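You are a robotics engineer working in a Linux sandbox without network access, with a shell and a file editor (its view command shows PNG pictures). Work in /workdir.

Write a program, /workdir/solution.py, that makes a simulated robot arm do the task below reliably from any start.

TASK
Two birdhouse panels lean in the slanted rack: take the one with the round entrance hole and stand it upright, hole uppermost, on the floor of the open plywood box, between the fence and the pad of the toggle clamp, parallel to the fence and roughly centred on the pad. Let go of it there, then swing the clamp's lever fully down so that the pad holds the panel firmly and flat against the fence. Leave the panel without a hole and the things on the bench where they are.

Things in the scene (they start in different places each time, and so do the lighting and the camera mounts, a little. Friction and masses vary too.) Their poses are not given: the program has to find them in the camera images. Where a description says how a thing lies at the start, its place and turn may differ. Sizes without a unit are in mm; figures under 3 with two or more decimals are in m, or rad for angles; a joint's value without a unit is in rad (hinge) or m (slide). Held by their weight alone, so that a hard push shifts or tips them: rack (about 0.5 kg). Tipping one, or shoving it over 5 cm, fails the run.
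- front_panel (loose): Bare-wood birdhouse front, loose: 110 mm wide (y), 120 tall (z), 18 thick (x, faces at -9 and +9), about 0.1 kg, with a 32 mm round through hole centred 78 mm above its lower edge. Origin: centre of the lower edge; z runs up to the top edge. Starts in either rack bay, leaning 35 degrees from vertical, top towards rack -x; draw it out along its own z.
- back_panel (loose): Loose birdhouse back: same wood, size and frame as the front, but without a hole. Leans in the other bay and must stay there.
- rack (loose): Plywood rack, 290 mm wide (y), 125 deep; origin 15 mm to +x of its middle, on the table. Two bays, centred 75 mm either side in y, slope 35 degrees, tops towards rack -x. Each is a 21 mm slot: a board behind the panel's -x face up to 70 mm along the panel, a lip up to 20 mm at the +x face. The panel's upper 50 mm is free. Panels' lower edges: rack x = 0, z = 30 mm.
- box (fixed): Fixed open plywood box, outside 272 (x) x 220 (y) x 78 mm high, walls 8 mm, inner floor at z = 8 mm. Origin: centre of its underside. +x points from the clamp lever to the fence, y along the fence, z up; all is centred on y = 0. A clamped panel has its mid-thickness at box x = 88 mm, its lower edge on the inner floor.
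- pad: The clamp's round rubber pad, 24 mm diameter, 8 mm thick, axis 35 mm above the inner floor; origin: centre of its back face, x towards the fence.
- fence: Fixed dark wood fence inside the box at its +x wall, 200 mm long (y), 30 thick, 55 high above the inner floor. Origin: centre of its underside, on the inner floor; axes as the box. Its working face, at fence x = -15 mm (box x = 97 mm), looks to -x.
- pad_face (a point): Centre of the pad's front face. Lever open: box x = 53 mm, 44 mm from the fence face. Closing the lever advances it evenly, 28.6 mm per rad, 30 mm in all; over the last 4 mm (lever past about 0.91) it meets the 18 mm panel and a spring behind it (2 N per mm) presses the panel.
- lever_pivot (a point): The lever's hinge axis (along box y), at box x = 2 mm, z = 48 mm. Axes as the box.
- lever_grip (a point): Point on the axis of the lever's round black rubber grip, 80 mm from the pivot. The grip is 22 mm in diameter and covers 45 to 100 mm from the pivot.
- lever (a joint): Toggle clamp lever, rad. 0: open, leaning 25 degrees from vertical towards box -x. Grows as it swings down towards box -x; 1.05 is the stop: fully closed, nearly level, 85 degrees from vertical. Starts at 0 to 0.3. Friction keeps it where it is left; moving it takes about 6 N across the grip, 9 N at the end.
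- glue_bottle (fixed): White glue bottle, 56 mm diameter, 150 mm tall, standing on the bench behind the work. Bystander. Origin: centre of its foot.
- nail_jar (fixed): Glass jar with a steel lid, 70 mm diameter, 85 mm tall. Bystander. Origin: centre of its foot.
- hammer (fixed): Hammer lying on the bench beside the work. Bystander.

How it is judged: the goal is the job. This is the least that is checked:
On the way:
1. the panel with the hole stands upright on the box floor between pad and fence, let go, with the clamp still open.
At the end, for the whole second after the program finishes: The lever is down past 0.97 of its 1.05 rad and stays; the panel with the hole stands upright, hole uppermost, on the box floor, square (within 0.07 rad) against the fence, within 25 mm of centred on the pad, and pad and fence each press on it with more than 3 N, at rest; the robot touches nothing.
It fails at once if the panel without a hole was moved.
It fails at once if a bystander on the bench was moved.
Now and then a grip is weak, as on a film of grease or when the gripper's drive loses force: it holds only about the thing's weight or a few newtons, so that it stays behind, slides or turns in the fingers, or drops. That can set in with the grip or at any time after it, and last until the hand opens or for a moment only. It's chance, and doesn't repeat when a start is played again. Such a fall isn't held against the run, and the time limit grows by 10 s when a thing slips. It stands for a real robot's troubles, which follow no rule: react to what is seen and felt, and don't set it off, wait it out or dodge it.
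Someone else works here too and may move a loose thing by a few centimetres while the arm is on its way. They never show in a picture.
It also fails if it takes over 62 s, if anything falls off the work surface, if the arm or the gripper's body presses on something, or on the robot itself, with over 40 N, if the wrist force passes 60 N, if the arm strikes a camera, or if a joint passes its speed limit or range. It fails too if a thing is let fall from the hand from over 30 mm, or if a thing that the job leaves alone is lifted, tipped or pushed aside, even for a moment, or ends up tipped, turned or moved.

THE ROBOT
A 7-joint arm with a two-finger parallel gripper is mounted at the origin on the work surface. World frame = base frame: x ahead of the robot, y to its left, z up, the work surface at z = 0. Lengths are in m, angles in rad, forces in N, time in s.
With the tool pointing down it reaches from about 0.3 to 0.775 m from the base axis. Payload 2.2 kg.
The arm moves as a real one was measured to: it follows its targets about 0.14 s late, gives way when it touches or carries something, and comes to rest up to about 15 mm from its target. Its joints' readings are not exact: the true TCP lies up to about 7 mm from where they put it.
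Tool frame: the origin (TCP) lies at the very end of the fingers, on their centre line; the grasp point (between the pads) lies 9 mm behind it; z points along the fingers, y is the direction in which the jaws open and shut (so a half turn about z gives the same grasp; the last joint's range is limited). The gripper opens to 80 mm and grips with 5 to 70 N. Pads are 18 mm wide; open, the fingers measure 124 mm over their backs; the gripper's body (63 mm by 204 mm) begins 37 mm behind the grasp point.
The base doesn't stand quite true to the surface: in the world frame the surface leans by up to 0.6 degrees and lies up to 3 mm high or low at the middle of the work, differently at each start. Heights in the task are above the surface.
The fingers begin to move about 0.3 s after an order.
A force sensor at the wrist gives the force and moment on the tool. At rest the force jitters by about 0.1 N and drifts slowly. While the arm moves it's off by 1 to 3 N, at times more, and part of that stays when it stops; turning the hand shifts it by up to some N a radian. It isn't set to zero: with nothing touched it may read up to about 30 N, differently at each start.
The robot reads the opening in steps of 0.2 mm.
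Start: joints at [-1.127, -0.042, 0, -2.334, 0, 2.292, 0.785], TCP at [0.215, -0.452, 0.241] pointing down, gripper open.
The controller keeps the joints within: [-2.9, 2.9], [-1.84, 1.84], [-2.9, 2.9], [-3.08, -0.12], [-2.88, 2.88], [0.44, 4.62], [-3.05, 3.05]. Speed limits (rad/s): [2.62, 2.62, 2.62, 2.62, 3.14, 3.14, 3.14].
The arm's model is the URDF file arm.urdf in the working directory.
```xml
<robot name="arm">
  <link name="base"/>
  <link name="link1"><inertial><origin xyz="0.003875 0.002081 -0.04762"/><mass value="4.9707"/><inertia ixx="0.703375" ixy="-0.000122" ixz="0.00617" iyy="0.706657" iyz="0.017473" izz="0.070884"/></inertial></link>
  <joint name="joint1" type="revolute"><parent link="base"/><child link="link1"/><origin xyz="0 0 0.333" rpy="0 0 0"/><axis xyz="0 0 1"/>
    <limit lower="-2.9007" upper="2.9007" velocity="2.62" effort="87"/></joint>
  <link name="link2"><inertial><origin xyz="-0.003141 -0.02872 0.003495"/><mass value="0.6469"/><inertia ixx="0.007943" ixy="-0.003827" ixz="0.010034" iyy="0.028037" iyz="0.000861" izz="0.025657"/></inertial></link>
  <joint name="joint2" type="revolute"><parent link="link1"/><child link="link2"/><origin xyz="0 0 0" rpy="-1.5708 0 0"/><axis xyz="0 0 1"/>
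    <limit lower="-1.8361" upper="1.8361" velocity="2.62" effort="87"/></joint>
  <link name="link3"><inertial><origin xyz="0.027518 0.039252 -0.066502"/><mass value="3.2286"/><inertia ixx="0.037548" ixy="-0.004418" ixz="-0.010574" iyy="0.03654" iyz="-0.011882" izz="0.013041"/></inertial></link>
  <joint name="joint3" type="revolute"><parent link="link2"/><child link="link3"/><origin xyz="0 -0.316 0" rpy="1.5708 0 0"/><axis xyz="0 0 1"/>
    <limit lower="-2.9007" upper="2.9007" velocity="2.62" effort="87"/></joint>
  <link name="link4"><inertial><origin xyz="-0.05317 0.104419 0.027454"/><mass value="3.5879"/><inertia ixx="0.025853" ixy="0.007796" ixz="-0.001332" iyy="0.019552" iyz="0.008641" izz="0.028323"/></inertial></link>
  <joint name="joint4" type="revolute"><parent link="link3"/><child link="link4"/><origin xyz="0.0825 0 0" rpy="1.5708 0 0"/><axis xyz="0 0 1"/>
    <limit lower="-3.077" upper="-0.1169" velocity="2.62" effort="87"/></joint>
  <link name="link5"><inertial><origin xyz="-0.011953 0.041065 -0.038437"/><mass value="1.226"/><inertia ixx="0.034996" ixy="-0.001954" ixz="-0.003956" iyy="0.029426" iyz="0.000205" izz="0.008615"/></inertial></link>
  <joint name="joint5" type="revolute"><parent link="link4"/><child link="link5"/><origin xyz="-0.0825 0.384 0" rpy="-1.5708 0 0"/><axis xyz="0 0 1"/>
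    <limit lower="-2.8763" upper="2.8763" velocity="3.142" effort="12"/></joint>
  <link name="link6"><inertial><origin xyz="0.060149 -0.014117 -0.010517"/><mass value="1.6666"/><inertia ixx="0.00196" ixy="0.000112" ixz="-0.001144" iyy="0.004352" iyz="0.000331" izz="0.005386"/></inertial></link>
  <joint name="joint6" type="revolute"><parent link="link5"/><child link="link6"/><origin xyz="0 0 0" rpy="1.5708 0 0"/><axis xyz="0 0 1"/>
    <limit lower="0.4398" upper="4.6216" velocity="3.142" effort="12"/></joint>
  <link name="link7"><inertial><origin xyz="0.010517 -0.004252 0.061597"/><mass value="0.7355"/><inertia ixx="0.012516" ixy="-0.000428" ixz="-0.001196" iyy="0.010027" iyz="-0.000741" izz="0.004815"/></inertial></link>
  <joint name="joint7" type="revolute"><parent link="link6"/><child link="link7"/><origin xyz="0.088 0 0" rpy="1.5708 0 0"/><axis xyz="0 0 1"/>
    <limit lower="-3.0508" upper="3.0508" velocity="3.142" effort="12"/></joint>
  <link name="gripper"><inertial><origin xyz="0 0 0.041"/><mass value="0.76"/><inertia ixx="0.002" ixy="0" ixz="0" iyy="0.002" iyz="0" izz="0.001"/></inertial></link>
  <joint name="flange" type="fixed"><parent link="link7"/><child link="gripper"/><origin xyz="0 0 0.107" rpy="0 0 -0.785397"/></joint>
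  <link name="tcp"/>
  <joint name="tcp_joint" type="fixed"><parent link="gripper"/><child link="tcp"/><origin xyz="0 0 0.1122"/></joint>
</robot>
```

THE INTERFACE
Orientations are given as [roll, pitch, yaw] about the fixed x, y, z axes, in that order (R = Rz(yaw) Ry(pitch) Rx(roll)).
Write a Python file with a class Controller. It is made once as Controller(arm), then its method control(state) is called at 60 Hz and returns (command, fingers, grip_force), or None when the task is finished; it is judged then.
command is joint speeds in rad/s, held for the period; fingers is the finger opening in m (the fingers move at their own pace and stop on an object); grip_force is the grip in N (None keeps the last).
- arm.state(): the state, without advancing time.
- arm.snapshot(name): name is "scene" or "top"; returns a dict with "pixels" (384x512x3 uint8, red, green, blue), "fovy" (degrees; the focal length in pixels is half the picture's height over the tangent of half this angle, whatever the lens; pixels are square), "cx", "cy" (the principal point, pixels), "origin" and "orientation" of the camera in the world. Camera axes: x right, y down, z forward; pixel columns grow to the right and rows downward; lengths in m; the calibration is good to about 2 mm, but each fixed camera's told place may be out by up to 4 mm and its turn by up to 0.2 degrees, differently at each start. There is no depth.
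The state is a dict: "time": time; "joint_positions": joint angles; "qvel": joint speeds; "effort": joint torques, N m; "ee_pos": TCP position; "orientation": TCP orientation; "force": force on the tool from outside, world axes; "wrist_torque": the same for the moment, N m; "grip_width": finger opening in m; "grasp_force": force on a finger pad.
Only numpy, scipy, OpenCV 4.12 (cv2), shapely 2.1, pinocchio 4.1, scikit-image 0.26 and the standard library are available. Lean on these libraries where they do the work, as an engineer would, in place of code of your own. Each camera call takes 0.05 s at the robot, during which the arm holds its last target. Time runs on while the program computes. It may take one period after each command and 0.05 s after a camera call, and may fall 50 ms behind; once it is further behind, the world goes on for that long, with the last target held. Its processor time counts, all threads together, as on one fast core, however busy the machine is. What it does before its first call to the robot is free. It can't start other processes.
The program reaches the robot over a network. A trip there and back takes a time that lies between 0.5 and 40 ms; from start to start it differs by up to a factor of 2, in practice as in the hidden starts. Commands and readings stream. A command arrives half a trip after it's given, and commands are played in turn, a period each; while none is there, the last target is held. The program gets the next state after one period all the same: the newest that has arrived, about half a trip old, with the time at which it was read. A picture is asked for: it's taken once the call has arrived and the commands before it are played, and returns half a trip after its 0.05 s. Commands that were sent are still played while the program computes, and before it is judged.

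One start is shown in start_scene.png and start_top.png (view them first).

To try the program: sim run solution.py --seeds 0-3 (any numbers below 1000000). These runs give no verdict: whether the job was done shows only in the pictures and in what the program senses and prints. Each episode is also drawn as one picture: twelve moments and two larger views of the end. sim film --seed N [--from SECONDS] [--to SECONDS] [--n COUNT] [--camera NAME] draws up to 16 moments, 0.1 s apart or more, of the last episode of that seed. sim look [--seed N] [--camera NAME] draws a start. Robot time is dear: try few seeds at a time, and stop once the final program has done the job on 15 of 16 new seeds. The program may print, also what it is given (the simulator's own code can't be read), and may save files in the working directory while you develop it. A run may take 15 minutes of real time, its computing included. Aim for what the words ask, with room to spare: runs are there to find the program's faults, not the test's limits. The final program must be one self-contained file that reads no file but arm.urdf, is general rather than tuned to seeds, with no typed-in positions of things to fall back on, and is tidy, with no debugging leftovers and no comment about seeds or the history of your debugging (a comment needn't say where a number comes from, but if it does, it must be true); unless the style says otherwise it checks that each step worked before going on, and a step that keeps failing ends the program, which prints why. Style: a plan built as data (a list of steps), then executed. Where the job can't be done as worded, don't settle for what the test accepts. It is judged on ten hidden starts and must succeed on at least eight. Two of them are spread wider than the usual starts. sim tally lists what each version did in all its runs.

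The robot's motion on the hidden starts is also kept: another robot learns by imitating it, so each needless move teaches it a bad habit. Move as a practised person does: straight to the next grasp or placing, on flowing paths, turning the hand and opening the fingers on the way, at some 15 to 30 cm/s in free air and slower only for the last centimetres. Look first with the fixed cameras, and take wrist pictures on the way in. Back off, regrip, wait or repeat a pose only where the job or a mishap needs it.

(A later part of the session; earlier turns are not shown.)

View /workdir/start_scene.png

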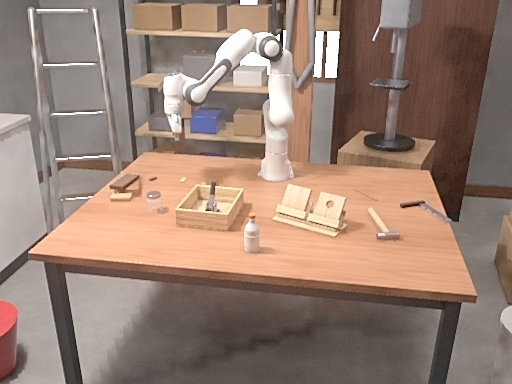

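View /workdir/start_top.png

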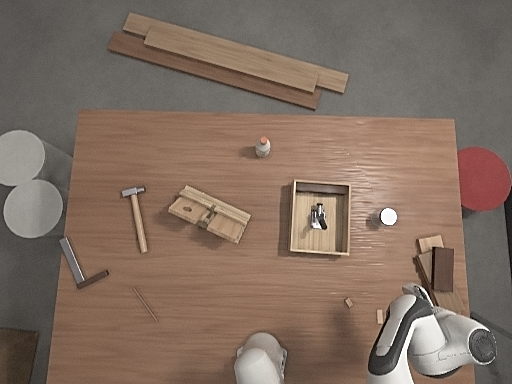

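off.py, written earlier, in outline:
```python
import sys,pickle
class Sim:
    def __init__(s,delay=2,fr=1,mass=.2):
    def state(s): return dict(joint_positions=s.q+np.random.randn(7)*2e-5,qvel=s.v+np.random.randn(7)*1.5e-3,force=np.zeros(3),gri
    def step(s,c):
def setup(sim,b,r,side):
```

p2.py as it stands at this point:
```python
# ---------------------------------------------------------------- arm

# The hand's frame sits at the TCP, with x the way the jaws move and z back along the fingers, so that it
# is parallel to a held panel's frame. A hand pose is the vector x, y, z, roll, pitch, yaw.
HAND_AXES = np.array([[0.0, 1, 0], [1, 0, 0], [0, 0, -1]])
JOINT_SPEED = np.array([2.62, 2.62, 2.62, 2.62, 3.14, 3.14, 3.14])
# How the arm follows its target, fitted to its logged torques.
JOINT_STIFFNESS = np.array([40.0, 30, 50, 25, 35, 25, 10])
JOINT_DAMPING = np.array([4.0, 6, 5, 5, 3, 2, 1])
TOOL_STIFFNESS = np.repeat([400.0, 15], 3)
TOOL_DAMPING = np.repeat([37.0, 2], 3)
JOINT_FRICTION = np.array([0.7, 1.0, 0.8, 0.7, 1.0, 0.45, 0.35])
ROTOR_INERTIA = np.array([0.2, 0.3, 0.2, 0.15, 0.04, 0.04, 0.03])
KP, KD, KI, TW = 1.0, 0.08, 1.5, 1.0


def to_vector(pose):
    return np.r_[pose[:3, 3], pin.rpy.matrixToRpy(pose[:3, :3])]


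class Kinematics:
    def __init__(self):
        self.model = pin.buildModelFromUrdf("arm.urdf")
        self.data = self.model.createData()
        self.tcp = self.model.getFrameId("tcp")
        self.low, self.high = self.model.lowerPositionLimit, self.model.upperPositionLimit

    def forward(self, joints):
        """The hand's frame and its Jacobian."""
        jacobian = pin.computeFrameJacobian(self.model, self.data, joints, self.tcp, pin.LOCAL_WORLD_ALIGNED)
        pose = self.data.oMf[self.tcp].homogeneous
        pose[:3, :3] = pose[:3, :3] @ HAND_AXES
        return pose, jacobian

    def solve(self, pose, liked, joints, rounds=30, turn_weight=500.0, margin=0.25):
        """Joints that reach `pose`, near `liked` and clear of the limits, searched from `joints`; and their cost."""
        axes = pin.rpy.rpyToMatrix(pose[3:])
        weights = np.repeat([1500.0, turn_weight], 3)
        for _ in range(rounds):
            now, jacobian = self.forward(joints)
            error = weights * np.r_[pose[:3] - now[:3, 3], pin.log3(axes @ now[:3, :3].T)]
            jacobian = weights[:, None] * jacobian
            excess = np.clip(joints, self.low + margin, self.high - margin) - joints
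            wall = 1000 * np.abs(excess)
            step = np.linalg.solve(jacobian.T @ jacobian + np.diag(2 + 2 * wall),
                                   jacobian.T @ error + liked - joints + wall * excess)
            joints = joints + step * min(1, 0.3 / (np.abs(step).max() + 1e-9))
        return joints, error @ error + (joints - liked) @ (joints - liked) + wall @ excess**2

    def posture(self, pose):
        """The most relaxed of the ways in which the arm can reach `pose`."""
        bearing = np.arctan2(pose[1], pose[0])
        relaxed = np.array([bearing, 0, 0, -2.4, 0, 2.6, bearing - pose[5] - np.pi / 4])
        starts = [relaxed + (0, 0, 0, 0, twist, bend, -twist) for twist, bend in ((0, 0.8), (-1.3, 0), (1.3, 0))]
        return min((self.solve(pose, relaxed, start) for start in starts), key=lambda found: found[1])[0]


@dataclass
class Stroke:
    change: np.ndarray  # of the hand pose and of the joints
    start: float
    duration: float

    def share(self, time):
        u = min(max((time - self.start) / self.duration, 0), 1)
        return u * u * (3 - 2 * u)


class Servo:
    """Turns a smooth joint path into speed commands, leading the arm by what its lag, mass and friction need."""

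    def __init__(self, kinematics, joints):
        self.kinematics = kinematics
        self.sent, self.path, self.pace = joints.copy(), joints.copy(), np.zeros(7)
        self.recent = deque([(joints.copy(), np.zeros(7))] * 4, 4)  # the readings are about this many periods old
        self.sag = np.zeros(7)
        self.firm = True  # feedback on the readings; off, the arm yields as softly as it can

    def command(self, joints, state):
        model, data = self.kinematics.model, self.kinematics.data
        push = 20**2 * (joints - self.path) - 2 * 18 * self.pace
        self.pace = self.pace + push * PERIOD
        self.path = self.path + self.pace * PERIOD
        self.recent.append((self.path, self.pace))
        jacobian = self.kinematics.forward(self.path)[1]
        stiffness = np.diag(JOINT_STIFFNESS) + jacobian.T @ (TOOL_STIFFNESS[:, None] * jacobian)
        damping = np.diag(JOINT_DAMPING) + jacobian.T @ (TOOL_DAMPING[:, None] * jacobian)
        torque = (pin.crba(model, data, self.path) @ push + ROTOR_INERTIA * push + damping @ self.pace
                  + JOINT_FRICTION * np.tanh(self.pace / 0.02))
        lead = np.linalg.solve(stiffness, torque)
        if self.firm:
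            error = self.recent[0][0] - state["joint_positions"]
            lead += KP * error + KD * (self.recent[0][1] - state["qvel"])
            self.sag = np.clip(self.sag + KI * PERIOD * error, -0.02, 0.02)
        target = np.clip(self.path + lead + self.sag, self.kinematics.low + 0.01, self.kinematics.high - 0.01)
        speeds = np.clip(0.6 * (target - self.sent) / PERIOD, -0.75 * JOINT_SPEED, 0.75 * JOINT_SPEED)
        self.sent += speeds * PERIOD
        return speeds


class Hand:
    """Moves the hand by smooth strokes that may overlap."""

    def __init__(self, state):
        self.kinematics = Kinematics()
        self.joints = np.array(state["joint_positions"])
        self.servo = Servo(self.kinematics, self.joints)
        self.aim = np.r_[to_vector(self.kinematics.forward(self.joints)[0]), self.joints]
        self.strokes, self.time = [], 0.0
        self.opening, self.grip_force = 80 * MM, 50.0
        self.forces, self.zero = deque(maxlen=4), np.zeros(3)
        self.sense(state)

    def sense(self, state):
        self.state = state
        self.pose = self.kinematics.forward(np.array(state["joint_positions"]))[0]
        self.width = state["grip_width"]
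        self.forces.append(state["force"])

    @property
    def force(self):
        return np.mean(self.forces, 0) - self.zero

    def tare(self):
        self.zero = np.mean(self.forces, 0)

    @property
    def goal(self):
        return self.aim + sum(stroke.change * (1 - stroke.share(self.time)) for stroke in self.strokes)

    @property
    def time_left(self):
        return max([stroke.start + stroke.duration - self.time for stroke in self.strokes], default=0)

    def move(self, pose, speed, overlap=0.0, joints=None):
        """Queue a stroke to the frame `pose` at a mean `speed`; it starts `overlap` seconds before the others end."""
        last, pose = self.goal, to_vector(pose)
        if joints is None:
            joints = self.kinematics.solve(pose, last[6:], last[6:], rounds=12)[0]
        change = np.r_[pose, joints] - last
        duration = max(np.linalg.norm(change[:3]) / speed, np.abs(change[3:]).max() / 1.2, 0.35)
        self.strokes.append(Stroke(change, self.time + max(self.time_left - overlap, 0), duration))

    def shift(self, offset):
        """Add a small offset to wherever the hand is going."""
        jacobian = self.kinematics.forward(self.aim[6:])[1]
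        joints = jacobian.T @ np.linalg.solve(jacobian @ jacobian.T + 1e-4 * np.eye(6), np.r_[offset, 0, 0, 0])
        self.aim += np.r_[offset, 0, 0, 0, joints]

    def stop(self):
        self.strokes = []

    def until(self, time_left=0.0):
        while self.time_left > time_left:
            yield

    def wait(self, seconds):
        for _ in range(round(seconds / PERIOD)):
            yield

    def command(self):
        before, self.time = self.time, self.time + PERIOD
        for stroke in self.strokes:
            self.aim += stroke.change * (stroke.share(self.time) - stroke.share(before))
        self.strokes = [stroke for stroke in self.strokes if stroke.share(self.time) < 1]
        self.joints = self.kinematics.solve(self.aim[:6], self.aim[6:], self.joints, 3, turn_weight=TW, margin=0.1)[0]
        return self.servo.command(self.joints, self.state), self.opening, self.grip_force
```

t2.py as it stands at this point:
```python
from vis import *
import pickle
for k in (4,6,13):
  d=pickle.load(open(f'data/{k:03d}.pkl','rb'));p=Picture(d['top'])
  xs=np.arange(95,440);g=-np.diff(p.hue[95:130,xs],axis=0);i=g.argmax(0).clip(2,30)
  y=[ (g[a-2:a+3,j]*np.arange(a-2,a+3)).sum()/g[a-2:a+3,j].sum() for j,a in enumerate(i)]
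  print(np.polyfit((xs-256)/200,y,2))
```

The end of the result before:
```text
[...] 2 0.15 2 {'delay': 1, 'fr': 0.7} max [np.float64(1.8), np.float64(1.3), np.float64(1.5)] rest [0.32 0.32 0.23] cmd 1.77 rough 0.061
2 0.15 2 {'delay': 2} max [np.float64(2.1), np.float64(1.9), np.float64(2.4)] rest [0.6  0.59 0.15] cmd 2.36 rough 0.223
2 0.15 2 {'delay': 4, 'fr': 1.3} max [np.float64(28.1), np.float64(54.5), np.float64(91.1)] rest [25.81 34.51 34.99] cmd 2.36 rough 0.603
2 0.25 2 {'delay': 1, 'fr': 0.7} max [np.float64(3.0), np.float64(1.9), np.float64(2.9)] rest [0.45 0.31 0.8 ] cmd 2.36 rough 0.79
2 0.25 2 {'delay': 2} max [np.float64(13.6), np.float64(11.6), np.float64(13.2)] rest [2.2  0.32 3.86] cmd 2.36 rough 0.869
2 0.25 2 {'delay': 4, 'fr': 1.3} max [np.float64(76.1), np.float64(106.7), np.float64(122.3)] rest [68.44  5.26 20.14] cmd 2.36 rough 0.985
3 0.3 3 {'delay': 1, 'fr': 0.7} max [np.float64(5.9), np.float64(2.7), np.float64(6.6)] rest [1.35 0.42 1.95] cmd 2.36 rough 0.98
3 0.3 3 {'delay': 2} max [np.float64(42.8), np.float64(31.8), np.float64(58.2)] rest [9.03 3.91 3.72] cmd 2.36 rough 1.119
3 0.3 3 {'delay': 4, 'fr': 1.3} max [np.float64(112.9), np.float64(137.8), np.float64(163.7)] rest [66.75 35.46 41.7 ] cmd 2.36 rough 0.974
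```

```bash
cd /workdir; python3 - <<'E'
s=open('p2.py').read()
s=s.replace("KP, KD, KI, TW = 1.0, 0.08, 1.5, 1.0\n","").replace("turn_weight=TW","turn_weight=1.0")
s=s.replace("""        self.firm = True  # feedback on the readings; off, the arm yields as softly as it can
""","""        self.touching = False  # in contact, an error is the arm yielding and not sag to be learnt
""")
s=s.replace("""        if self.firm:
            error = self.recent[0][0] - state["joint_positions"]
            lead += KP * error + KD * (self.recent[0][1] - state["qvel"])
            self.sag = np.clip(self.sag + KI * PERIOD * error, -0.02, 0.02)
""","""        error = self.recent[0][0] - state["joint_positions"]
        lead += error + 0.07 * (self.recent[0][1] - state["qvel"])
        if not self.touching:
            self.sag = np.clip(self.sag + 1.5 * PERIOD * error, -0.015, 0.015)
""")
s=s.replace("""        self.forces, self.zero = deque(maxlen=4), np.zeros(3)""","""        self.forces, self.zero = deque(maxlen=10), np.zeros(3)""")
s=s.replace("""        return np.mean(self.forces, 0) - self.zero
""","""        return np.mean(list(self.forces)[-3:], 0) - self.zero
""")
s=s.replace("""np.abs(change[3:]).max() / 1.2, 0.35)""","""np.abs(change[3:]).max() / 1.15, 0.35)""")
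s=s.replace('''    def move(self, pose, speed, overlap=0.0, joints=None):
        """Queue a stroke to the frame `pose` at a mean `speed`; it starts `overlap` seconds before the others end."""
        last, pose = self.goal, to_vector(pose)
        if joints is None:
            joints = self.kinematics.solve(pose, last[6:], last[6:], rounds=12)[0]
''','''    @property
    def goal_frame(self):
        goal = self.goal
        return pin.SE3(pin.rpy.rpyToMatrix(goal[3:6]), goal[:3]).homogeneous

    def move(self, pose, speed, overlap=0.0, posture=None):
        """Queue a stroke to the frame `pose` at a mean `speed`; it starts `overlap` seconds before the others end.

        The joints end as near as they can to `posture`, or else to where the stroke begins.
        """
        last, pose = self.goal, to_vector(pose)
        near = last[6:] if posture is None else posture
        joints = self.kinematics.solve(pose, near, near, rounds=12)[0]
''')
s=s.replace('''        """The most relaxed of the ways in which the arm can reach `pose`."""
''','''        """The most relaxed of the ways in which the arm can bring the hand to the frame `pose`."""
        pose = to_vector(pose)
''')
open('p2.py','w').write(s)
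E
cat > p3.py <<'E'
# ---------------------------------------------------------------- the job

GRASP_HEIGHT = 91 * MM  # of the TCP above the panel's lower edge
HOVER_HEIGHT = 155 * MM
CARRY_Z = 170 * MM  # of the panel's lower edge: clear of the other panel and the lever
PUSH_RADIUS = 78 * MM  # from the lever's pivot
FAST, SLOW = 0.21, 0.09  # mean speeds of strokes
UP = np.array([0.0, 0, 1])


def check(condition, complaint):
    if not condition:
        raise StepFailed(complaint)


def dead_zone(value, width):
    return value - np.clip(value, -width, width)


class Job:
    """The steps, and what they know about the scene."""

    def __init__(self, arm):
        self.arm = arm
        self.hand = Hand(arm.state())
        self.scene_shift = np.zeros(2)  # pixels; makes the scene camera agree with the top one
        self.box = self.rack = self.panel = self.side = self.lever_angle = self.slot_x = None
        self.grip = None  # the hand's frame in the held panel's
        self.seat = None  # the hand's height when the panel was blocked on its way down

    def snap(self, name):
        return Picture(self.arm.snapshot(name), self.scene_shift if name == "scene" else (0, 0))

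    def panel_in_bay(self, side, pictures, model=PANEL, slide=0.014):
        resting = self.rack @ bay(side) @ frame((-1.5 * MM, 0, 0))
        return fit(model, resting, pictures, [(RACK, self.rack)], y=slide)

    def holding(self, time_left=0.0):
        """Let the queued strokes run, watching the grip."""
        for _ in self.hand.until(time_left):
            self.check_grip()
            yield

    def check_grip(self):
        check(abs(self.hand.width - PANEL_THICKNESS) < 4 * MM, "the panel is not between the fingers")

    def survey(self):
        """Find box, lever, rack, and the bay whose panel has the hole."""
        self.scene_shift = np.zeros(2)
        top, scene = self.snap("top"), self.snap("scene")
        self.box, match = find_box(top)
        check(match > 0.48, "cannot find the box")
        self.rack, match = find_rack(top, self.box)
        check(match > 0.38, "cannot find the rack")
        self.lever_angle = find_lever_angle(top, self.box)
        self.slot_x = (PAD_OPEN_X + PAD_TRAVEL * self.lever_angle + FENCE_X) / 2
        seen, _ = fit(FULL_RACK, self.rack, [scene], y=0.021, z=0.021)
        self.scene_shift = scene.project(seen[:3, 3]) - scene.project(self.rack[:3, 3])
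        scene.centre += self.scene_shift
        panels = {side: self.panel_in_bay(side, [top, scene])[0] for side in (-1, 1)}
        holes = {side: sum(fit(HOLE, panel, [picture], y=0.005, z=0.005)[1] for picture in (top, scene))
                 for side, panel in panels.items()}
        self.side = max(holes, key=holes.get)
        check(holes[self.side] > 1.4 * holes[-self.side], "cannot tell which panel has the hole")
        self.panel = panels[self.side]
        yield

    def reach(self):
        """Bring the open hand in line with the panel, a little beyond its top edge."""
        hand = self.hand
        hover = self.panel @ frame((0, 0, HOVER_HEIGHT))
        posture = hand.kinematics.posture(self.panel @ frame((0, 0, PANEL_HEIGHT + 15 * MM)))
        hand.opening = 56 * MM
        hand.move(frame(0.04 * UP) @ hover, FAST, posture=posture)
        hand.move(hover, 0.05, overlap=0.8, posture=posture)
        yield from hand.until(0.05)

    def look_again(self):
        """Follow the rack and the panel if someone has moved them meanwhile."""
        hand = self.hand
        pictures = [self.snap("top"), self.snap("scene")]
        rack, match = fit(FULL_RACK, self.rack, pictures, x=0.056, y=0.056, rz=0.21)
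        check(match > 0.3, "lost sight of the rack")
        moved = to_vector(np.linalg.inv(self.rack) @ rack)
        if np.linalg.norm(moved[:2]) > 5 * MM or abs(moved[5]) > 0.04:
            self.rack = rack
        before = self.panel
        self.panel, match = self.panel_in_bay(self.side, pictures, FRONT_PANEL, slide=0.035)
        check(match > 0.22, "the panel is not in its bay")
        if np.linalg.norm((self.panel - before)[:3, 3]) > 8 * MM:
            hand.move(self.panel @ frame((0, 0, HOVER_HEIGHT - 10 * MM)), SLOW)
            yield from hand.until(0.15)

    def grasp(self):
        """Slide the fingers over the top edge and close them, giving way so as not to shove the rack."""
        hand = self.hand
        hand.tare()
        hand.move(self.panel @ frame((0, 0, GRASP_HEIGHT)), 0.075, overlap=0.15)
        while hand.time_left > 0:
            check(hand.force @ self.panel[:3, 2] < 7, "the fingers ran into something")
            if hand.time_left < 0.25:
                hand.opening = 38 * MM
            yield
        yield from hand.wait(0.1)
        hand.servo.touching = True
        normal = self.panel[:3, 0]
        for tick in range(round(2 / PERIOD)):
            hand.opening = max(hand.opening - 0.028 * PERIOD, 0)
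            if tick < 15:
                hand.tare()
            hand.shift(normal * np.clip(0.012 * dead_zone(hand.force @ normal, 0.4), -0.018, 0.018) * PERIOD)
            yield
            if hand.state["grasp_force"] > 0.5 * hand.grip_force and hand.width < PANEL_THICKNESS + 2 * MM:
                break
        hand.opening = 0.0
        self.check_grip()
        self.grip = frame((0, 0, GRASP_HEIGHT))

    def carry(self):
        """Draw the panel out along its own length, turn it upright and bring it over the gap at the fence."""
        hand = self.hand
        drawn = hand.goal_frame @ np.linalg.inv(self.grip) @ frame((0, 0, 45 * MM))
        _, _, _, _, pitch, yaw = to_vector(drawn)
        raised = frame((*drawn[:2, 3], CARRY_Z), (0, 0, yaw)) @ frame(rotvec=(0, 0.7 * pitch, 0))
        above = self.box @ frame((self.slot_x, 0, CARRY_Z)) @ self.grip
        hand.move(drawn @ self.grip, 0.07)
        yield from self.holding(0.25)
        hand.servo.touching = False
        hand.move(raised @ self.grip, 0.16, overlap=0.25)
        hand.move(above, FAST, overlap=0.45, posture=hand.kinematics.posture(above))
        hand.move(self.box @ frame((self.slot_x, 0, 0.105)) @ self.grip, SLOW, overlap=0.55)
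        yield from self.holding(0.05)

    def look_at_grip(self):
        """See how the panel hangs, and allow for it if it has slid or turned in the fingers."""
        hand = self.hand
        scene = self.snap("scene")
        hand.sense(self.arm.state())
        pads = frame((0, 0, GRASP_HEIGHT + 9 * MM))
        about_pads = Model([apply(np.linalg.inv(pads), FRONT_PANEL.edges)], [panel_block(np.linalg.inv(pads))])
        expected = hand.pose @ np.linalg.inv(self.grip)
        seen, match = fit(about_pads, expected @ pads, [scene], [(BOX, self.box)], y=0.028, z=0.035, rx=0.42)
        self.check_grip()
        check(match > 0.2, "cannot see the panel in the hand")
        slip = to_vector(np.linalg.inv(expected) @ seen @ np.linalg.inv(pads))
        self.dbg = np.r_[slip, match]
        if abs(slip[1]) > 9 * MM or abs(slip[2]) > 12 * MM or abs(slip[3]) > 0.08:
            self.grip = pads @ np.linalg.inv(seen) @ hand.pose
            hand.move(self.box @ frame((self.slot_x, 0, 0.085)) @ self.grip, SLOW)
            yield from self.holding(0.1)

    def held_height(self):
        """Of the held panel's lower edge above the box's floor."""
        return (self.hand.pose @ np.linalg.inv(self.grip))[2, 3] - FLOOR_Z

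    def insert(self):
        """Lower the panel between pad and fence, easing it over to the fence, until it meets the floor."""
        hand, ahead = self.hand, self.box[:3, 0]
        hand.tare()
        advance = 0.0
        while hand.force[2] < 5:
            self.check_grip()
            height = self.held_height()
            check(height > -20 * MM, "the panel does not meet the floor")
            hand.servo.touching = height < 40 * MM
            forward = 0.0
            if height < 40 * MM and advance < 28 * MM:
                forward = 0.03 * np.clip(1 + hand.force @ ahead / 3, -0.5, 1)
            advance += forward * PERIOD
            hand.shift((forward * ahead - np.interp(height, (0.01, 0.06, 0.09), (0.022, 0.05, 0.09)) * UP) * PERIOD)
            yield
        check(self.held_height() < 28 * MM, "the panel came down on the fence or the clamp")

    def release(self):
        hand = self.hand
        hand.opening = 44 * MM
        for _ in range(round(1.2 / PERIOD)):
            hand.shift(np.clip(0.003 * dead_zone(hand.force, 1.5), -0.015, 0.015) * PERIOD)
            yield
            if hand.width > PANEL_THICKNESS + 10 * MM:
                break
        check(hand.width > PANEL_THICKNESS + 10 * MM, "the fingers do not open")
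        hand.servo.touching = False

    def pushing_pose(self, angle, gap=0.0):
        """The hand upright, its fingertips side by side on the lever's grip, `gap` short of touching it."""
        spot = apply(lever(angle), (GRIP_RADIUS + gap, 0, PUSH_RADIUS))
        return self.box @ frame(spot + (8 * MM, 0, 0), (0, 0, -np.pi / 2))

    def go_to_lever(self):
        """Rise clear of the panel and cross to the lever, turning the jaws across its grip on the way."""
        hand = self.hand
        start = self.pushing_pose(self.lever_angle, 16 * MM)
        clear = FLOOR_Z + PANEL_HEIGHT + 24 * MM
        hand.move(frame(max(clear - hand.goal[2], 0) * UP) @ hand.goal_frame, 0.11)
        hand.move(frame((clear - start[2, 3]) * UP) @ start, FAST, overlap=0.15)
        hand.move(start, 0.04, overlap=0.55)
        yield from hand.until(1.3)
        hand.opening = 10 * MM
        yield from hand.until(0.05)

    def check_panel(self):
        """The panel must stand upright in the gap, hole uppermost, about level with the pad."""
        scene = self.snap("scene")
        expected = self.box @ frame((FENCE_X - PANEL_THICKNESS / 2, 0, FLOOR_Z))
        seen, match = fit(FRONT_PANEL, expected, [scene], [(BOX, self.box)], y=0.035, z=0.021, rx=0.14)
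        offset = to_vector(np.linalg.inv(expected) @ seen)
        self.dbg2 = np.r_[offset, match]
        check(match > 0.2 and abs(offset[1]) < 20 * MM and abs(offset[2]) < 18 * MM and abs(offset[3]) < 0.1,
              "the panel does not stand in its place")
        yield

    def close_clamp(self):
        """Push the grip along its arc until the lever is felt to be on its stop."""
        hand, across = self.hand, self.box[:3, 1]
        hand.tare()
        hand.servo.touching = True
        angle, gap = self.lever_angle, 16 * MM
        while hand.force[2] < 19:
            check(gap > -45 * MM, "the fingers missed the lever")
            check(np.linalg.norm(hand.force) < 32, "the lever is jammed")
            before = self.pushing_pose(angle, gap)
            speed = np.interp(angle, (0.8, LEVER_STOP), (0.07, 0.035))
            if gap > 0 or angle >= LEVER_STOP:
                gap -= min(speed, 0.05) * PERIOD
            else:
                angle += speed / (PUSH_RADIUS + GRIP_RADIUS) * PERIOD
            centring = 0.004 * dead_zone(hand.force @ across, 1.5) * across
            hand.shift((self.pushing_pose(angle, gap) - before)[:3, 3] + centring * PERIOD)
            yield
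        self.dbg3 = hand.pose[:3, 3] - self.pushing_pose(LEVER_STOP)[:3, 3]
        check(abs(hand.pose[2, 3] - self.pushing_pose(LEVER_STOP)[2, 3]) < 14 * MM, "the lever stopped short")

    def withdraw(self):
        hand = self.hand
        hand.move(frame(0.085 * UP) @ hand.goal_frame, 0.12)
        yield from hand.until()
        hand.servo.touching = False


@dataclass(frozen=True)
class Step:
    action: Callable
    recovery: Callable = None


PLAN = [Step(Job.survey), Step(Job.reach), Step(Job.look_again), Step(Job.grasp), Step(Job.carry), Step(Job.look_at_grip),
        Step(Job.insert), Step(Job.release), Step(Job.go_to_lever), Step(Job.check_panel), Step(Job.close_clamp),
        Step(Job.withdraw), Step(Job.check_panel)]


class Controller:
    def __init__(self, arm):
        self.job = Job(arm)
        self.steps = self.execute()

    def execute(self):
        for step in PLAN:
            self.current = step.action.__name__
            try:
                yield from step.action(self.job)
            except StepFailed as failure:
                print(self.current, failure)
                self.job.hand.stop()
                yield from self.job.hand.wait(1)
                self.job.snap("top"), self.job.snap("scene")
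                return

    def control(self, state):
        self.job.hand.sense(state)
        try:
            next(self.steps)
        except StopIteration:
            return None
        return self.job.hand.command()
E
cat > off2.py <<'E'
from off import *
def sd(block,pose,pts):
    l=apply(np.linalg.inv(pose@block.pose),pts);d=np.maximum(block.low-l,l-block.high)
    return (np.linalg.norm(np.maximum(d,0),axis=-1)+np.minimum(d.max(-1),0)).min()
def pts(b): e=b.edges();return np.concatenate([e[:,0],e[:,1],e.mean(1)])
HP=np.concatenate([pts(Block((-102,102),(-31.5,31.5),(46,110))),pts(Block((-40,40),(-9,9),(0,46)))]);PP=pts(panel_block())-(0,0,GRASP_HEIGHT)
cases=[]
for k in range(24):
    d=pickle.load(open(f'data/{k:03d}.pkl','rb'));top=Picture(d['top']);b,_=find_box(top);r,_=find_rack(top,b)
    cases.append([(*x[:2,3],np.degrees(to_vector(x)[5])) for x in(b,r)])
cases+=[[(.5,-.25,10),r] for r in((.46,.09,-10),(.45,.15,20),(.46,.075,0),(.5,.3,-45),(.5,.3,45),(.68,.3,30))]+[[(.63,.3,-25),(.5,-.2,45)],[(.4,.15,25),(.5,-.3,-45)]]
for b,r in cases:
  for side in(-1,1):
    sim=Sim();j=setup(sim,b,r,side);j.slot_x=.076;h=j.hand;L=[]
    def seq():
        for n in('reach','down','carry'):
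            if n=='down': h.move(j.panel@frame((0,0,GRASP_HEIGHT)),.075);g=h.until();j.grip=frame((0,0,GRASP_HEIGHT))
            else: g=getattr(j,n)()
            for _ in g: yield n
    for n in seq():
        h.sense(sim.state());h.command();sim.q=h.joints;L.append((n,h.joints.copy(),h.kinematics.forward(h.joints)[0]))
    n,q,T=map(np.array,zip(*L));K=h.kinematics
    obs=[(panel_block(bay(-side)),j.rack),(Block((-136,136),(-110,110),(0,78)),j.box),(Block((-11,11),(-11,11),(0,100),lever(0)),j.box)]
    ch=min(sd(o,p,apply(t,HP)) for t in T[::3] for o,p in obs);cp=min(sd(o,p,apply(t,PP)) for t in T[n=='carry'][::3] for o,p in obs)
    cr=min(sd(o,j.rack,apply(t,PP)) for t in T[n=='carry'][::2] for o in RACK.solids)
    cf=min(sd(panel_block(),j.panel,apply(t,HP)) for t in T[n=='reach'][::2])
    oe=max(np.linalg.norm(pin.log3(t[:3,:3]@j.panel[:3,:3].T)) for t in np.r_[T[n=='down'],T[n=='carry'][:22]])
    tilt=np.degrees(np.arccos(T[:,2,2])).max();roll=np.degrees(abs(T[n=='carry',2,1])).max()
    print(np.array(r),side,'T %.1f %.1f'%((n=='reach').sum()/60,(n=='carry').sum()/60),'clear hand %.0f panel %.0f rack %.1f front %.0f'%(ch*1e3,cp*1e3,cr*1e3,cf*1e3),'oe %.3f tilt %.0f roll %.0f'%(oe,tilt,roll),'v %.2f'%(abs(np.diff(q,axis=0))*60/JOINT_SPEED).max(),'lim %.2f'%min((q-K.low).min(),(K.high-q).min()),'vmax %.2f'%(np.linalg.norm(np.diff(T[:,:3,3],axis=0),axis=1).max()*60))
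E
OPENBLAS_NUM_THREADS=1 python3 off2.py
```

```text
[ 0.63  0.25 -3.53] -1 T 3.3 2.4 clear hand 66 panel 29 rack 1.3 front 36 oe 0.012 tilt 35 roll 5 v 0.58 lim 0.36 vmax 0.31
[ 0.63  0.25 -3.53] 1 T 4.0 3.0 clear hand 66 panel 29 rack 1.4 front 36 oe 0.005 tilt 35 roll 3 v 0.40 lim 0.43 vmax 0.31
[ 0.61 -0.12 20.75] -1 T 2.6 3.0 clear hand 66 panel 28 rack 1.4 front 35 oe 0.006 tilt 35 roll 2 v 0.49 lim 0.63 vmax 0.31
[ 0.61 -0.12 20.75] 1 T 2.8 2.6 clear hand 66 panel 29 rack 1.3 front 36 oe 0.015 tilt 35 roll 6 v 0.58 lim 0.16 vmax 0.31
[0.57 0.26 4.78] -1 T 3.2 3.2 clear hand 66 panel 29 rack 1.3 front 35 oe 0.015 tilt 39 roll 10 v 1.77 lim 0.10 vmax 0.31
[0.57 0.26 4.78] 1 T 3.9 3.0 clear hand 66 panel 29 rack 1.3 front 36 oe 0.010 tilt 35 roll 3 v 0.65 lim 0.35 vmax 0.31
[ 0.48 -0.16  4.75] -1 T 2.4 3.7 clear hand 66 panel 29 rack 1.5 front 35 oe 0.004 tilt 40 roll 14 v 0.86 lim 0.33 vmax 0.32
[ 0.48 -0.16  4.75] 1 T 2.4 2.8 clear hand 66 panel 28 rack 1.0 front 35 oe 0.013 tilt 35 roll 4 v 0.61 lim 0.10 vmax 0.31
[0.58 0.15 4.28] -1 T 2.8 2.1 clear hand 64 panel 27 rack 1.3 front 36 oe 0.006 tilt 35 roll 2 v 0.58 lim 0.17 vmax 0.31
[0.58 0.15 4.28] 1 T 3.4 3.0 clear hand 66 panel 29 rack 1.3 front 35 oe 0.016 tilt 39 roll 4 v 1.06 lim 0.17 vmax 0.31
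[  0.57  -0.19 -28.  ] -1 T 1.9 3.2 clear hand 66 panel 29 rack 1.4 front 35 oe 0.004 tilt 35 roll 1 v 0.49 lim 0.32 vmax 0.31
[  0.57  -0.19 -28.  ] 1 T 2.2 2.7 clear hand 66 panel 29 rack 1.4 front 35 oe 0.016 tilt 35 roll 8 v 1.46 lim 0.33 vmax 0.31
[ 0.57  0.24 18.09] -1 T 3.1 2.1 clear hand 66 panel 29 rack 1.4 front 35 oe 0.004 tilt 35 roll 1 v 0.54 lim 0.21 vmax 0.31
[ 0.57  0.24 18.09] 1 T 3.6 3.1 clear hand 66 panel 23 rack 1.3 front 35 oe 0.013 tilt 35 roll 10 v 2.07 lim 0.15 vmax 0.31
[ 0.6  -0.25 -1.44] -1 T 2.3 3.8 clear hand 66 panel 28 rack 1.4 front 35 oe 0.008 tilt 35 roll 1 v 0.47 lim 0.64 vmax 0.31
[ 0.6  -0.25 -1.44] 1 T 2.3 3.2 clear hand 66 panel 28 rack 1.4 front 35 oe 0.014 tilt 35 roll 11 v 2.30 lim 0.42 vmax 0.31
[  0.48   0.16 -22.65] -1 T 2.8 2.4 clear hand 66 panel 28 rack 1.5 front 36 oe 0.006 tilt 35 roll 10 v 0.72 lim 0.09 vmax 0.31
[  0.48   0.16 -22.65] 1 T 3.5 2.8 clear hand 64 panel 28 rack 1.5 front 35 oe 0.002 tilt 35 roll 9 v 0.56 lim 0.30 vmax 0.31
[  0.65  -0.3  -11.72] -1 T 2.1 4.2 clear hand 66 panel 28 rack 1.5 front 36 oe 0.006 tilt 35 roll 1 v 0.47 lim 0.71 vmax 0.31
[  0.65  -0.3  -11.72] 1 T 2.1 3.5 clear hand 66 panel 28 rack 1.4 front 36 oe 0.005 tilt 35 roll 2 v 0.41 lim 0.58 vmax 0.31
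[  0.5    0.1  -14.19] -1 T 2.5 3.9 clear hand 66 panel 28 rack 1.2 front 35 oe 0.013 tilt 41 roll 16 v 5.32 lim 0.04 vmax 0.33
[  0.5    0.1  -14.19] 1 T 3.2 3.1 clear hand 66 panel 28 rack 1.5 front 36 oe 0.003 tilt 35 roll 9 v 0.60 lim 0.20 vmax 0.31
[0.43 0.34 0.28] -1 T 3.4 3.5 clear hand 66 panel 28 rack 1.4 front 35 oe 0.005 tilt 40 roll 18 v 11.62 lim 0.02 vmax 0.56
[0.43 0.34 0.28] 1 T 4.1 3.7 clear hand 66 panel 28 rack 1.5 front 35 oe 0.002 tilt 35 roll 8 v 0.49 lim 0.24 vmax 0.31
[ 0.46 -0.25 -9.81] -1 T 2.1 4.2 clear hand 66 panel 29 rack 1.5 front 35 oe 0.006 tilt 40 roll 11 v 0.85 lim 0.29 vmax 0.32
[ 0.46 -0.25 -9.81] 1 T 2.1 3.0 clear hand 66 panel 28 rack 1.3 front 35 oe 0.009 tilt 35 roll 4 v 0.60 lim 0.15 vmax 0.31
[  0.59  -0.16 -33.44] -1 T 2.4 3.4 clear hand 66 panel 28 rack 1.3 front 35 oe 0.013 tilt 38 roll 7 v 2.28 lim 0.34 vmax 0.31
[  0.59  -0.16 -33.44] 1 T 2.5 2.1 clear hand 66 panel 29 rack 1.3 front 35 oe 0.011 tilt 35 roll 3 v 0.63 lim 0.45 vmax 0.31
[ 0.53 -0.15 -4.  ] -1 T 2.2 3.5 clear hand 66 panel 28 rack 1.3 front 35 oe 0.020 tilt 37 roll 12 v 2.50 lim 0.29 vmax 0.30
[ 0.53 -0.15 -4.  ] 1 T 2.2 2.3 clear hand 66 panel 29 rack 1.3 front 35 oe 0.006 tilt 35 roll 2 v 0.59 lim 0.15 vmax 0.31
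[  0.49   0.16 -20.28] -1 T 2.8 3.6 clear hand 66 panel 28 rack 1.4 front 35 oe 0.007 tilt 40 roll 18 v 9.58 lim 0.01 vmax 0.48
[  0.49   0.16 -20.28] 1 T 3.5 3.3 clear hand 66 panel 28 rack 1.5 front 35 oe 0.002 tilt 35 roll 9 v 0.54 lim 0.29 vmax 0.31
[ 0.64 -0.11 42.09] -1 T 3.0 3.2 clear hand 66 panel 27 rack 1.5 front 35 oe 0.002 tilt 35 roll 7 v 0.55 lim 0.51 vmax 0.31
[ 0.64 -0.11 42.09] 1 T 3.0 2.5 clear hand 66 panel 29 rack 1.5 front 36 oe 0.007 tilt 35 roll 8 v 0.58 lim 0.20 vmax 0.31
[ 0.47  0.25 17.16] -1 T 3.0 2.7 clear hand 66 panel 28 rack 1.3 front 36 oe 0.006 tilt 35 roll 1 v 0.57 lim 0.07 vmax 0.31
[ 0.47  0.25 17.16] 1 T 3.6 4.2 clear hand 66 panel 27 rack 1.4 front 36 oe 0.014 tilt 41 roll 16 v 7.67 lim 0.03 vmax 0.44
[ 0.52 -0.09  3.25] -1 T 2.4 3.9 clear hand 66 panel 28 rack 1.4 front 35 oe 0.013 tilt 41 roll 11 v 0.89 lim 0.30 vmax 0.29
[ 0.52 -0.09  3.25] 1 T 2.4 2.2 clear hand 66 panel 28 rack 1.2 front 35 oe 0.006 tilt 35 roll 2 v 0.62 lim 0.09 vmax 0.31
[ 0.62 -0.15 12.  ] -1 T 2.5 3.4 clear hand 66 panel 27 rack 1.4 front 36 oe 0.007 tilt 35 roll 5 v 0.47 lim 0.63 vmax 0.31
[ 0.62 -0.15 12.  ] 1 T 2.5 2.8 clear hand 66 panel 28 rack 1.3 front 36 oe 0.016 tilt 35 roll 3 v 0.94 lim 0.35 vmax 0.30
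[ 0.56 -0.15 28.75] -1 T 2.9 2.9 clear hand 66 panel 29 rack 1.5 front 35 oe 0.002 tilt 35 roll 7 v 0.57 lim 0.29 vmax 0.31
[ 0.56 -0.15 28.75] 1 T 2.7 3.0 clear hand 66 panel 29 rack 1.3 front 36 oe 0.008 tilt 35 roll 13 v 9.61 lim 0.31 vmax 0.47
[  0.57   0.22 -27.25] -1 T 3.3 2.5 clear hand 66 panel 28 rack 1.5 front 35 oe 0.002 tilt 35 roll 7 v 0.61 lim 0.32 vmax 0.31
[  0.57   0.22 -27.25] 1 T 4.0 3.1 clear hand 66 panel 29 rack 1.5 front 36 oe 0.002 tilt 35 roll 7 v 0.37 lim 0.46 vmax 0.31
[ 0.59 -0.25 -8.75] -1 T 2.2 3.5 clear hand 66 panel 29 rack 1.4 front 36 oe 0.010 tilt 35 roll 2 v 0.43 lim 0.58 vmax 0.31
[ 0.59 -0.25 -8.75] 1 T 2.2 2.8 clear hand 66 panel 28 rack 1.3 front 36 oe 0.009 tilt 35 roll 3 v 0.47 lim 0.42 vmax 0.31
[0.48 0.24 6.37] -1 T 3.0 4.3 clear hand 66 panel 29 rack 1.3 front 35 oe 0.011 tilt 41 roll 19 v 5.40 lim 0.04 vmax 0.31
[0.48 0.24 6.37] 1 T 3.6 3.5 clear hand 66 panel 28 rack 1.4 front 35 oe 0.003 tilt 35 roll 8 v 0.56 lim 0.13 vmax 0.31
[  0.46   0.09 -10.  ] -1 T 2.4 2.8 clear hand 66 panel 28 rack 1.4 front 36 oe 0.016 tilt 37 roll 14 v 2.70 lim 0.04 vmax 0.31
[  0.46   0.09 -10.  ] 1 T 3.1 3.6 clear hand 66 panel 29 rack 1.4 front 35 oe 0.006 tilt 40 roll 13 v 11.30 lim 0.02 vmax 0.36
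[ 0.45  0.15 20.  ] -1 T 2.6 2.4 clear hand 66 panel 29 rack 1.0 front 36 oe 0.032 tilt 35 roll 5 v 2.74 lim 0.05 vmax 0.31
[ 0.45  0.15 20.  ] 1 T 3.1 3.1 clear hand 66 panel 29 rack 0.8 front 35 oe 0.089 tilt 35 roll 3 v 6.50 lim 0.03 vmax 0.31
[0.46 0.07 0.  ] -1 T 2.5 2.2 clear hand 66 panel 29 rack 1.3 front 35 oe 0.010 tilt 35 roll 11 v 1.93 lim 0.05 vmax 0.31
[0.46 0.07 0.  ] 1 T 2.9 3.9 clear hand 66 panel 28 rack 1.3 front 35 oe 0.013 tilt 41 roll 13 v 9.39 lim 0.03 vmax 0.42
[  0.5   0.3 -45. ] -1 T 3.7 3.4 clear hand 66 panel 28 rack 1.4 front 35 oe 0.002 tilt 35 roll 12 v 0.47 lim 0.36 vmax 0.31
[  0.5   0.3 -45. ] 1 T 4.3 3.8 clear hand 50 panel 28 rack 1.5 front 35 oe 0.002 tilt 35 roll 12 v 0.39 lim 0.50 vmax 0.31
[ 0.5  0.3 45. ] -1 T 3.3 2.9 clear hand 66 panel 29 rack 1.3 front 36 oe 0.016 tilt 42 roll 7 v 1.82 lim 0.18 vmax 0.31
[ 0.5  0.3 45. ] 1 T 3.6 3.5 clear hand 66 panel 29 rack 1.3 front 36 oe 0.009 tilt 35 roll 4 v 0.83 lim 0.07 vmax 0.31
[ 0.68  0.3  30.  ] -1 T 3.6 2.9 clear hand 66 panel 28 rack 1.4 front 36 oe 0.004 tilt 35 roll 1 v 0.39 lim 0.47 vmax 0.31
[ 0.68  0.3  30.  ] 1 T 4.0 3.5 clear hand 66 panel 29 rack 1.4 front 36 oe 0.002 tilt 35 roll 1 v 0.40 lim 0.36 vmax 0.31
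[ 0.5 -0.2 45. ] -1 T 3.0 3.6 clear hand 66 panel 28 rack 1.5 front 35 oe 0.002 tilt 35 roll 14 v 0.58 lim 0.23 vmax 0.31
[ 0.5 -0.2 45. ] 1 T 3.0 3.4 clear hand 66 panel 28 rack 1.3 front 35 oe 0.003 tilt 35 roll 5 v 0.50 lim 0.38 vmax 0.31
[  0.5  -0.3 -45. ] -1 T 1.9 3.1 clear hand 66 panel 28 rack 1.3 front 35 oe 0.009 tilt 35 roll 4 v 0.60 lim 0.29 vmax 0.31
[  0.5  -0.3 -45. ] 1 T 2.0 2.6 clear hand 66 panel 28 rack 1.3 front 35 oe 0.016 tilt 35 roll 13 v 4.29 lim 0.35 vmax 0.31
```

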